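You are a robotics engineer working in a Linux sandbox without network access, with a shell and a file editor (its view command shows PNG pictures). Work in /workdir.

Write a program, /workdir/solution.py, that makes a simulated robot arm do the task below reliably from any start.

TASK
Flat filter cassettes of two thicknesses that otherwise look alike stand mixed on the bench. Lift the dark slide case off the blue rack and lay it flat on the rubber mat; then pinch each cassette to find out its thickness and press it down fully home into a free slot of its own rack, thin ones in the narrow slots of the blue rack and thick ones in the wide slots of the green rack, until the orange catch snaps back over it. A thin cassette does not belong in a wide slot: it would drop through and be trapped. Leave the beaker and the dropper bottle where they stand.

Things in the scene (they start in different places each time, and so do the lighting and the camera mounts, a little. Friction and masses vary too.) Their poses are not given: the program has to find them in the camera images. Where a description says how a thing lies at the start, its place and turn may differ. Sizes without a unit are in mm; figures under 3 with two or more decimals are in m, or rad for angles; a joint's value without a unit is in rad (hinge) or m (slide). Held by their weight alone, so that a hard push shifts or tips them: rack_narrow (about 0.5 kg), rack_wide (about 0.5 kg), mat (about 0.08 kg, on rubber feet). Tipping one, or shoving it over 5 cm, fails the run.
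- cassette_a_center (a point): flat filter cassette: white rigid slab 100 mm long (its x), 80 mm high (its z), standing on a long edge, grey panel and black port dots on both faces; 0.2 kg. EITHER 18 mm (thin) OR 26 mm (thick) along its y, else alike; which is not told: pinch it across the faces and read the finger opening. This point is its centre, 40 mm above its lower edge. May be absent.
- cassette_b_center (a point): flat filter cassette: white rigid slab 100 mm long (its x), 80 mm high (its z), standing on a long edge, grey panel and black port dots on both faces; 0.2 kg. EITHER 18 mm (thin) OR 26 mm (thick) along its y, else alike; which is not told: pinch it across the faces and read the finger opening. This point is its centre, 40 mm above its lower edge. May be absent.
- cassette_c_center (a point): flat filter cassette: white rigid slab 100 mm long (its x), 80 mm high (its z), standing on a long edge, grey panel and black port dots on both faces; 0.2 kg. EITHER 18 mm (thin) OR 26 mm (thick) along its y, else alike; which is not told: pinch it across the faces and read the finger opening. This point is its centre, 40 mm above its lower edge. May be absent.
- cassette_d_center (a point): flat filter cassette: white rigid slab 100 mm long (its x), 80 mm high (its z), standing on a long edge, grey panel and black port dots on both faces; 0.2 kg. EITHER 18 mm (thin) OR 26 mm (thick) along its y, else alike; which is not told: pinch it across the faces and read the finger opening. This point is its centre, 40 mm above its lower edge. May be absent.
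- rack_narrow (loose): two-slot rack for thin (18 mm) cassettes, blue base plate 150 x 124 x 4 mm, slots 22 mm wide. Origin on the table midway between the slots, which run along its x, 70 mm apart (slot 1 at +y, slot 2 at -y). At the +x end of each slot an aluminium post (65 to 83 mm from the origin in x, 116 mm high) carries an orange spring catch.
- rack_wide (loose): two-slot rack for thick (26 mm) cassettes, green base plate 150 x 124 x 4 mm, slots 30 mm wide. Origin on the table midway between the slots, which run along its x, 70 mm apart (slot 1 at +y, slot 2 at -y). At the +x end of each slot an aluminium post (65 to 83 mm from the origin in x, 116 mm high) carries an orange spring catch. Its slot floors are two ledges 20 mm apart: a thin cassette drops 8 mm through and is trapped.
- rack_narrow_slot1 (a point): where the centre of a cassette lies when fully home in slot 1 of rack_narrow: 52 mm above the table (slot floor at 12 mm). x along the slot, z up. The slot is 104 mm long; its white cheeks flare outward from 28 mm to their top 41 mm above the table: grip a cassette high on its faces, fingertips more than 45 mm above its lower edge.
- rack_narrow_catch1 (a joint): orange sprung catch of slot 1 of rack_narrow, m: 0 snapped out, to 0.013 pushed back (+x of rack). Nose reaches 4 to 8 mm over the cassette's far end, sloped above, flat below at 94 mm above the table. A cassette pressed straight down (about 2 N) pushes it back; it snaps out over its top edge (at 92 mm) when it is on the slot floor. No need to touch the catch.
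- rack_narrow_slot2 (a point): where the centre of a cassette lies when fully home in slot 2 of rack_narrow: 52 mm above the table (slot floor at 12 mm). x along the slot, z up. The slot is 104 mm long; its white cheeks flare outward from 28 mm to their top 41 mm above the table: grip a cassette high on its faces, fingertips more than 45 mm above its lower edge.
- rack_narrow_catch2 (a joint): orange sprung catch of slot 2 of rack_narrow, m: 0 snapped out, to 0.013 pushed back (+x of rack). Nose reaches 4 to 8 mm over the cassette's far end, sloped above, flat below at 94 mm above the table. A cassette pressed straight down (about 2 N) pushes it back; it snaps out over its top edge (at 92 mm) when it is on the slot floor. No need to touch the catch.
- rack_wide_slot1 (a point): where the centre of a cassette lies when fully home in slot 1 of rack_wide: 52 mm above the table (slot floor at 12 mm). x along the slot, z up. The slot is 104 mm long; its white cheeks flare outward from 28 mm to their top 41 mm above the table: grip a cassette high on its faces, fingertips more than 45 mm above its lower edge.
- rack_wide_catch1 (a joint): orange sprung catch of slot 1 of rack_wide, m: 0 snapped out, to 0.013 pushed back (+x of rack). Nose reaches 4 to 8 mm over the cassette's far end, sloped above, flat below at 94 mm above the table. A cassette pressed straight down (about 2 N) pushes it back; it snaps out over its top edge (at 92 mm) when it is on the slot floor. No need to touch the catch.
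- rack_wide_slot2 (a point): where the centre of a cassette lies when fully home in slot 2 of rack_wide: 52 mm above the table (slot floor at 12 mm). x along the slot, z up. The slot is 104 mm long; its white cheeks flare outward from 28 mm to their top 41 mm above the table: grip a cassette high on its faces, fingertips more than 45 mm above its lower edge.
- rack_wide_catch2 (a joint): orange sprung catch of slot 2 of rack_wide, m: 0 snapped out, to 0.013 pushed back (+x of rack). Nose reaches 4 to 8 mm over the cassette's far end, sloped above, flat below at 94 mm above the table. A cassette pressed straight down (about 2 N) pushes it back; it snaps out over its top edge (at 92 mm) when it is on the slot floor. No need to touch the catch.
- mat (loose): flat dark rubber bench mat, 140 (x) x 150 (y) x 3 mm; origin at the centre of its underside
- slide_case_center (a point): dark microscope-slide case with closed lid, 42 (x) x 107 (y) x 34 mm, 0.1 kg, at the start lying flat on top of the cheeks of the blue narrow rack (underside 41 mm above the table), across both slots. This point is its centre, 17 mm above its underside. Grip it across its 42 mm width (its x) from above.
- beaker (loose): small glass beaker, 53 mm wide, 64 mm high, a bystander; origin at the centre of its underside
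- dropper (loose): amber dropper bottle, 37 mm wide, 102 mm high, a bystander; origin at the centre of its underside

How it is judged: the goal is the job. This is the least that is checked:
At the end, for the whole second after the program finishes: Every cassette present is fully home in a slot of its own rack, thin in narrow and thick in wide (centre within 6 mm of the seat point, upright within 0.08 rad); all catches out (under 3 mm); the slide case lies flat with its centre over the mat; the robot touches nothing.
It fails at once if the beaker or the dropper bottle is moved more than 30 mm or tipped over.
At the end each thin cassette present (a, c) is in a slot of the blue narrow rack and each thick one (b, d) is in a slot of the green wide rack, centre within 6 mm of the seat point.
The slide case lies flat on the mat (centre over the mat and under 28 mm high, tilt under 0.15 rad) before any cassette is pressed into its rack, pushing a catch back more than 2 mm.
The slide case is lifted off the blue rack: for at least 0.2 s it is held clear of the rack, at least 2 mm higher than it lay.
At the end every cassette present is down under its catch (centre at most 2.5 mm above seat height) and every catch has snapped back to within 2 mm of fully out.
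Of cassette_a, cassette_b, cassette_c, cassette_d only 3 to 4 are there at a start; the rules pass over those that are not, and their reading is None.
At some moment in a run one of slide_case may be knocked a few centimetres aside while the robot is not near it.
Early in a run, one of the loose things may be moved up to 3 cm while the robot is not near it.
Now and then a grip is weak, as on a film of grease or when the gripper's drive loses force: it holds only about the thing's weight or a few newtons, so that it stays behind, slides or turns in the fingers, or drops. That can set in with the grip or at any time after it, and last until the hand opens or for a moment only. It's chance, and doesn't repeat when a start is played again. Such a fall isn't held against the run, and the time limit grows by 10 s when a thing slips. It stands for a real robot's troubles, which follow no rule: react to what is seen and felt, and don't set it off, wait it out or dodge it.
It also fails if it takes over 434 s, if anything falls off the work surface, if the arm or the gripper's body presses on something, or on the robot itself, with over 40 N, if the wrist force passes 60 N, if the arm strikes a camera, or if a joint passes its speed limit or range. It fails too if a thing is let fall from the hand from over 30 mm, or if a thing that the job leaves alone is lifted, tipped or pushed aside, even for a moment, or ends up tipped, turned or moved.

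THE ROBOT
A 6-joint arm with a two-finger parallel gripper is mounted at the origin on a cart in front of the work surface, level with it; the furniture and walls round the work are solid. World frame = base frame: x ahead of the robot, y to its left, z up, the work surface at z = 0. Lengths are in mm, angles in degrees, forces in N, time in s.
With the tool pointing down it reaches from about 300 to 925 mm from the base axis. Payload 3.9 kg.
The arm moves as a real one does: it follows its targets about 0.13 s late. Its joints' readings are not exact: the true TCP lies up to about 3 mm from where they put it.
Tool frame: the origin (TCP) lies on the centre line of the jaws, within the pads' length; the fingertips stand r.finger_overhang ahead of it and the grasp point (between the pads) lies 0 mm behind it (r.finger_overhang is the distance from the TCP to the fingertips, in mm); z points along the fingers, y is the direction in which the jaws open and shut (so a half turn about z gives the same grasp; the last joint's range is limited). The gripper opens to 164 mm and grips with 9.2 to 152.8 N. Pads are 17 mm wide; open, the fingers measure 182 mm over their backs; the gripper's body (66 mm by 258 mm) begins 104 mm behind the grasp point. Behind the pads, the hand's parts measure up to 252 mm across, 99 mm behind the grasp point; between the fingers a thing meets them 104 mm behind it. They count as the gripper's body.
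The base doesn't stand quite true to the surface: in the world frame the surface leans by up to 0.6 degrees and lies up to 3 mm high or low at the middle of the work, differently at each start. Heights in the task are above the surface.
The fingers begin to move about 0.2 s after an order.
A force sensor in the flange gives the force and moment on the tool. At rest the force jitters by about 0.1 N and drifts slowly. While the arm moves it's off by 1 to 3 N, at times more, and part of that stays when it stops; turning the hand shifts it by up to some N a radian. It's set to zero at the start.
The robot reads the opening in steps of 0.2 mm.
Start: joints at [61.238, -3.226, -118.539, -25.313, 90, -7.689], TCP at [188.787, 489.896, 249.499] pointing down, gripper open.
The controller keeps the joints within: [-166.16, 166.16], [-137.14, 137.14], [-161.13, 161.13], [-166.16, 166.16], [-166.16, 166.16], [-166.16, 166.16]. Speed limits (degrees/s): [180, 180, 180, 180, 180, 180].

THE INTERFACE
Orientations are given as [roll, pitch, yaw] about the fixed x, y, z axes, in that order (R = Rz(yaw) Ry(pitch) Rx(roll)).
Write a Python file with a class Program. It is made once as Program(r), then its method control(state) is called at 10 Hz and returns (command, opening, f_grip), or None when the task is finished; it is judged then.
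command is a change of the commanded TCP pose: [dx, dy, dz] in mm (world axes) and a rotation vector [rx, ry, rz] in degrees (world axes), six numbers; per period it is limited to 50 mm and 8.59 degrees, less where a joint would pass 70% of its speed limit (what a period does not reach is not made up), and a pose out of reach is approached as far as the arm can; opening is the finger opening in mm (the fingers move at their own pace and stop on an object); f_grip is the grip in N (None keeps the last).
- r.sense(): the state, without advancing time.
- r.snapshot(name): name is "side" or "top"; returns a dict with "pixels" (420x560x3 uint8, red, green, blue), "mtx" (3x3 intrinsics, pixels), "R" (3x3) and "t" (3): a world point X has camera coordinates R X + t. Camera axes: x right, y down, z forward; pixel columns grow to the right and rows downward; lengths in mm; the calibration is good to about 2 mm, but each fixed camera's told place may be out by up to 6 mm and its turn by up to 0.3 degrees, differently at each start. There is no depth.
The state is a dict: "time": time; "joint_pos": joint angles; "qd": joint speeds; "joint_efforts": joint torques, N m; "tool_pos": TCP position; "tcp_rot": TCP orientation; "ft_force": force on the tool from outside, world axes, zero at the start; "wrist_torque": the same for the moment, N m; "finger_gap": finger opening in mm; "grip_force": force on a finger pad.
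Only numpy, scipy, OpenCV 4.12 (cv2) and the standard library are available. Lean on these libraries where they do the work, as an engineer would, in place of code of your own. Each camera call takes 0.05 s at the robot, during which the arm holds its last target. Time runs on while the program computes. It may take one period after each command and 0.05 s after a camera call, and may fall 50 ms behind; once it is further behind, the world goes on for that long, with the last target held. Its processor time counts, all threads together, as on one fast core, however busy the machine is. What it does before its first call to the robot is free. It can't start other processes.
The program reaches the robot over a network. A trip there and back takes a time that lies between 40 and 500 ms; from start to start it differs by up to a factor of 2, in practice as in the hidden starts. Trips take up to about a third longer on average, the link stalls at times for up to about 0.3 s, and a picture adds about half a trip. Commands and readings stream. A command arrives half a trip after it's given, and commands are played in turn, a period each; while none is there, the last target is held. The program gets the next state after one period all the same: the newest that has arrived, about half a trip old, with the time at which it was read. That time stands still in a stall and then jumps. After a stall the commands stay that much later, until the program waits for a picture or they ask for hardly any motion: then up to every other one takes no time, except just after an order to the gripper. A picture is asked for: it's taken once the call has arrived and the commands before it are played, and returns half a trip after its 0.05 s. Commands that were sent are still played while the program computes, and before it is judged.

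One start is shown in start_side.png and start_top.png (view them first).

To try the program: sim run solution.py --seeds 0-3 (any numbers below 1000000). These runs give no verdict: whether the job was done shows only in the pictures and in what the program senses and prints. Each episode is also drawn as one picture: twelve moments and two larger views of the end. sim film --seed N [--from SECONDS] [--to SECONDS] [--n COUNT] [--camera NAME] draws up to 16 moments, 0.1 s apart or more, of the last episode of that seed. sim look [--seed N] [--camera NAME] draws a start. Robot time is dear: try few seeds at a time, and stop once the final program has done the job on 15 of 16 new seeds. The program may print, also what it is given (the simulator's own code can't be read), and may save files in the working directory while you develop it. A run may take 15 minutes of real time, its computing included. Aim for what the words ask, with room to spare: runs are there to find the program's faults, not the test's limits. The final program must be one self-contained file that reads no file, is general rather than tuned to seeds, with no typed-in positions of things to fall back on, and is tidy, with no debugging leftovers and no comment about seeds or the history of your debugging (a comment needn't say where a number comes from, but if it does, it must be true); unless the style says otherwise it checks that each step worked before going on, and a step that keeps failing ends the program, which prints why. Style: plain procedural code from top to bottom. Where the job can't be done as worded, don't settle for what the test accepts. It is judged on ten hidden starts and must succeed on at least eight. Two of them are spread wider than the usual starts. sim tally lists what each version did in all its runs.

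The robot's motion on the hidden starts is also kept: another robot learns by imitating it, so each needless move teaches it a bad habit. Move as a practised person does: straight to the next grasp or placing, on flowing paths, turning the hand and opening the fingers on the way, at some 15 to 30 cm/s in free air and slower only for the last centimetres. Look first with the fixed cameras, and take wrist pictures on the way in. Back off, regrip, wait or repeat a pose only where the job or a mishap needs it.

```bash
cd /workdir; ls -la; sim --help; nproc; python3 -V
```

View /workdir/start_side.png

View /workdir/start_top.png

```text
total 668
drwxr-xr-x  3 agent agent   4096 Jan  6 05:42 .
drwxr-xr-x 23 root  root    4096 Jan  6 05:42 ..
drwxr-xr-x  2 agent agent   4096 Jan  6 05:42 pics
-rw-r--r--  1 agent agent 367093 Jan  1  1970 start_side.png
-rw-r--r--  1 agent agent 299484 Jan  1  1970 start_top.png
usage: sim [-h] {run,look,film,tally} ...

positional arguments:
  {run,look,film,tally}

options:
  -h, --help            show this help message and exit
4
Python 3.13.15
```

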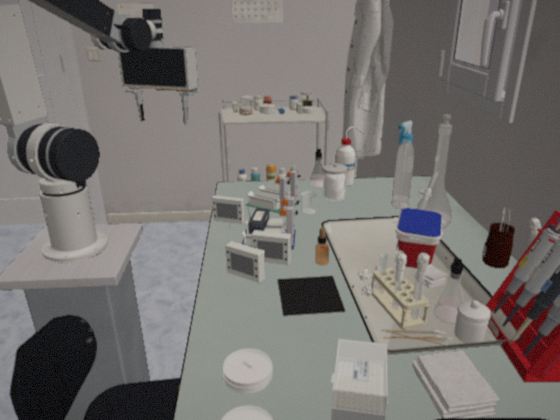

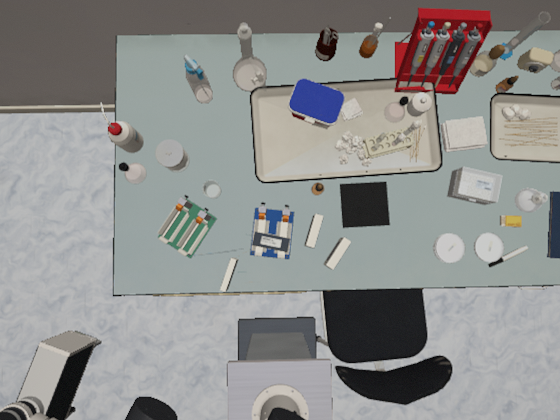

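```bash
cd /workdir; for c in run look film tally; do sim $c -h; done; ls pics; python3 -c "
import cv2
for n in ['top','side']:
    im=cv2.imread(f'start_{n}.png');print(im.shape)
a=cv2.imread('start_top.png')[160:310,140:410];b=cv2.imread('start_side.png')[160:330,190:360]
cv2.imwrite('z1.png',cv2.resize(a,None,fx=5,fy=5,interpolation=cv2.INTER_CUBIC))
cv2.imwrite('z2.png',cv2.resize(b,None,fx=6,fy=6,interpolation=cv2.INTER_CUBIC))"; pip list 2>/dev/null
```

View /workdir/z1.png

View /workdir/z2.png

```text
usage: sim run [-h] [--seeds SEEDS] [--film] program

positional arguments:
  program

options:
  -h, --help     show this help message and exit
  --seeds SEEDS
  --film
usage: sim look [-h] [--seed SEED] [--camera CAMERA]

options:
  -h, --help       show this help message and exit
  --seed SEED
  --camera CAMERA
usage: sim film [-h] [--seed SEED] [--from START] [--to STOP] [--n N]
                [--camera CAMERA]

options:
  -h, --help       show this help message and exit
  --seed SEED
  --from START
  --to STOP
  --n N
  --camera CAMERA
usage: sim tally [-h] [program]

positional arguments:
  program

options:
  -h, --help  show this help message and exit
(420, 560, 3)
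(420, 560, 3)
```

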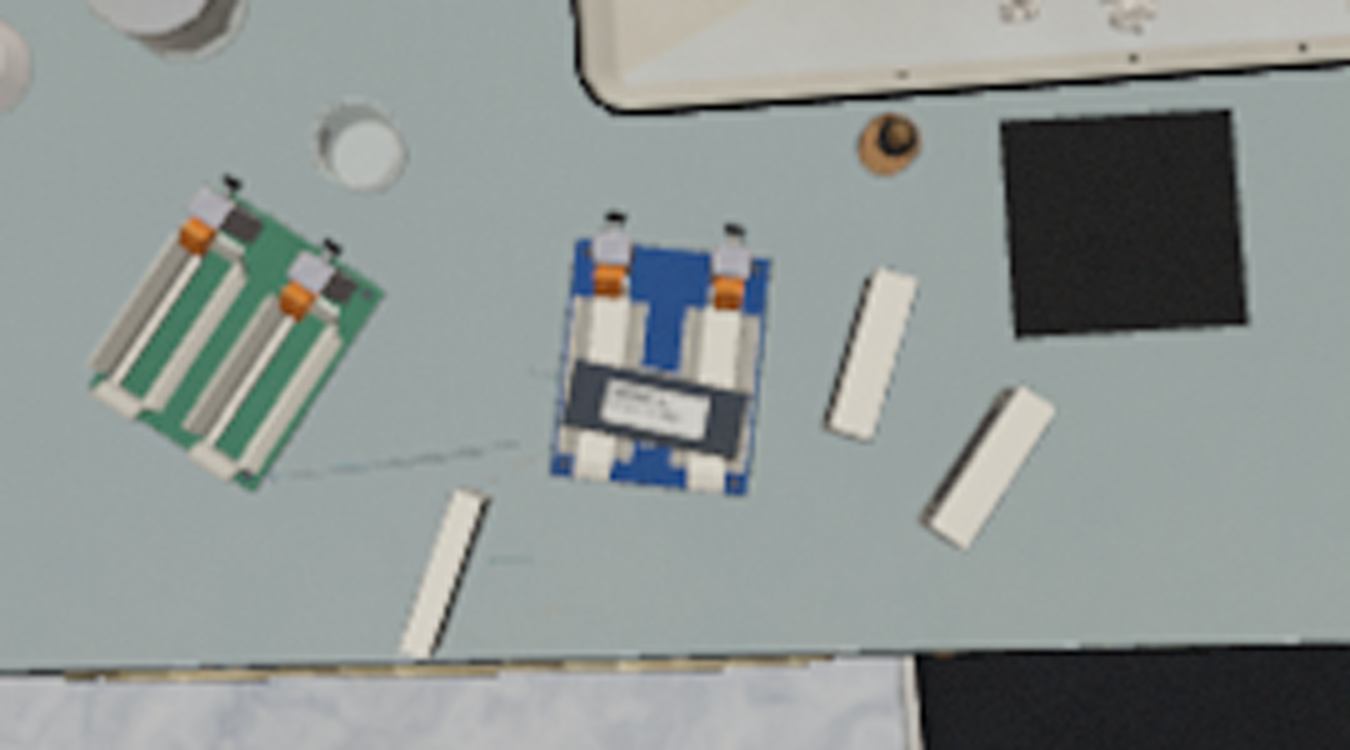

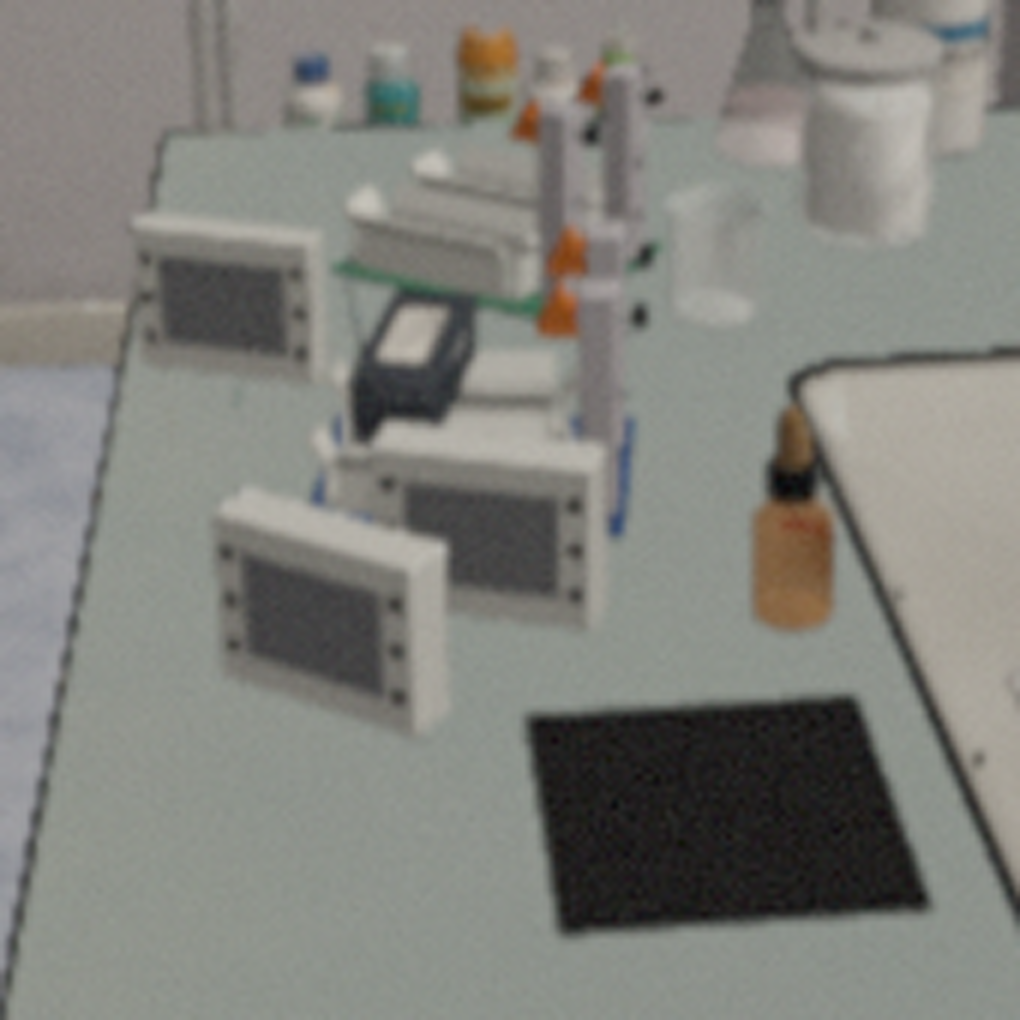

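```bash
cd /workdir; mkdir -p data; cat > cap.py <<'E'
import numpy as np, pickle, time, os
class Program:
    def __init__(s,r):
        s.r=r
        d={'st':r.sense(),'top':[r.snapshot('top') for _ in range(2)],'side':[r.snapshot('side') for _ in range(2)]}
        print(r.finger_overhang,[a for a in dir(r) if a[0]!='_'],d['st'],r.sense()['time'])
        for n in('top','side'): print({k:v for k,v in d[n][0].items() if k!='pixels'})
        pickle.dump(d,open('/workdir/data/cap_%d.pkl'%time.time_ns(),'wb'))
    def control(s,st): return None
E
time sim run cap.py --seeds 0-1; ls data pics
```

```text
seed 0: ran (4.1 s)
  peaks (forces smoothed over 0.04 s; joint_speed as a share of its limit): {'wrist_N': 0.04, 'joint_speed': 0.0}
  printed:
    11.0 ['PlanningError', 'finger_overhang', 'sense', 'snapshot'] {'time': 0.0, 'joint_pos': array([  61.23612902,   -3.22295143, -118.57286394,  -25.28858894,
             90.00036655,   -7.69336348]), 'qd': array([ 0.0528864 , -0.06413367, -0.08779712, -0.04319208, -0.08486139,
            0.00137508]), 'joint_efforts': array([ 3.21754558e-03, -3.15065431e+01,  2.94512821e+01, -7.82566292e+00,
           -2.99795866e-02,  2.10696847e-02]), 'tool_pos': array([188.61260329, 489.5493321 , 249.05866846]), 'tcp_rot': array([-1.79991427e+02,  6.07225015e-02,  6.89294968e+01]), 'ft_force': array([0., 0., 0.]), 'wrist_torque': array([-5.33934054e-05, -7.51262272e-04,  4.54446361e-04]), 'grip_force': 0.0, 'finger_gap': 164.052} 2.5583
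    {'mtx': array([[445.40336365,   0.        , 280.15873787],
           [  0.        , 445.40336365, 206.00321523],
           [  0.        ,   0.        ,   1.        ]]), 'R': array([[ 0.0026836 , -0.99998849, -0.00397798],
           [-0.99767266, -0.00240631, -0.06814308],
           [ 0.06813272,  0.00415159, -0.99766763]]), 't': array([  14.30261424,  617.07281535, 1359.11593654])}
    {'mtx': array([[473.26383979,   0.        , 286.68894884],
           [  0.        , 473.26383979, 219.08333822],
           [  0.        ,   0.        ,   1.        ]]), 'R': array([[ 0.99530457, -0.09425315, -0.02202629],
           [-0.05777573, -0.39593652, -0.91645853],
           [ 0.07765809,  0.91342795, -0.39952298]]), 't': array([-590.43744097,  111.73576661, 1305.9443803 ])}
seed 1: ran (3.09 s)
  peaks (forces smoothed over 0.04 s; joint_speed as a share of its limit): {'wrist_N': 0.03, 'joint_speed': 0.0}
  printed:
    11.0 ['PlanningError', 'finger_overhang', 'sense', 'snapshot'] {'time': 0.0, 'joint_pos': array([  61.23824778,   -3.22090426, -118.57577217,  -25.29044175,
             90.00103063,   -7.68810894]), 'qd': array([-0.02036038, -0.02342765, -0.05999632, -0.01951737,  0.09546394,
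            0.08811964]), 'joint_efforts': array([-1.79052923e-01, -3.11936845e+01,  2.96005380e+01, -7.84657096e+00,
            1.53676143e-02,  4.89349202e-02]), 'tool_pos': array([188.58475981, 489.54564997, 249.01968645]), 'tcp_rot': array([-1.79990360e+02,  6.37091486e-02,  6.89263615e+01]), 'ft_force': array([0., 0., 0.]), 'wrist_torque': array([0.00870756, 0.0058047 , 0.0032811 ]), 'grip_force': 0.0, 'finger_gap': 164.052} 1.6667
    {'mtx': array([[445.40336365,   0.        , 280.15873787],
           [  0.        , 445.40336365, 206.00321523],
           [  0.        ,   0.        ,   1.        ]]), 'R': array([[-0.01925189, -0.99979398,  0.00643152],
           [-0.99918563,  0.01901123, -0.03559001],
           [ 0.03546041, -0.00711145, -0.99934578]]), 't': array([   9.32913675,  582.97880705, 1371.48813304])}
    {'mtx': array([[473.26383979,   0.        , 286.68894884],
           [  0.        , 473.26383979, 219.08333822],
           [  0.        ,   0.        ,   1.        ]]), 'R': array([[ 0.996822  , -0.07745357, -0.01862393],
           [-0.05049719, -0.43355749, -0.89970992],
           [ 0.0616112 ,  0.89779109, -0.43609083]]), 't': array([-594.52356984,   83.16422334, 1320.51038014])}
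2 run
data:
cap_1799214196856763273.pkl
cap_1799214197606024653.pkl

pics:

real	0m10.635s
user	0m0.027s
sys	0m0.012s
```

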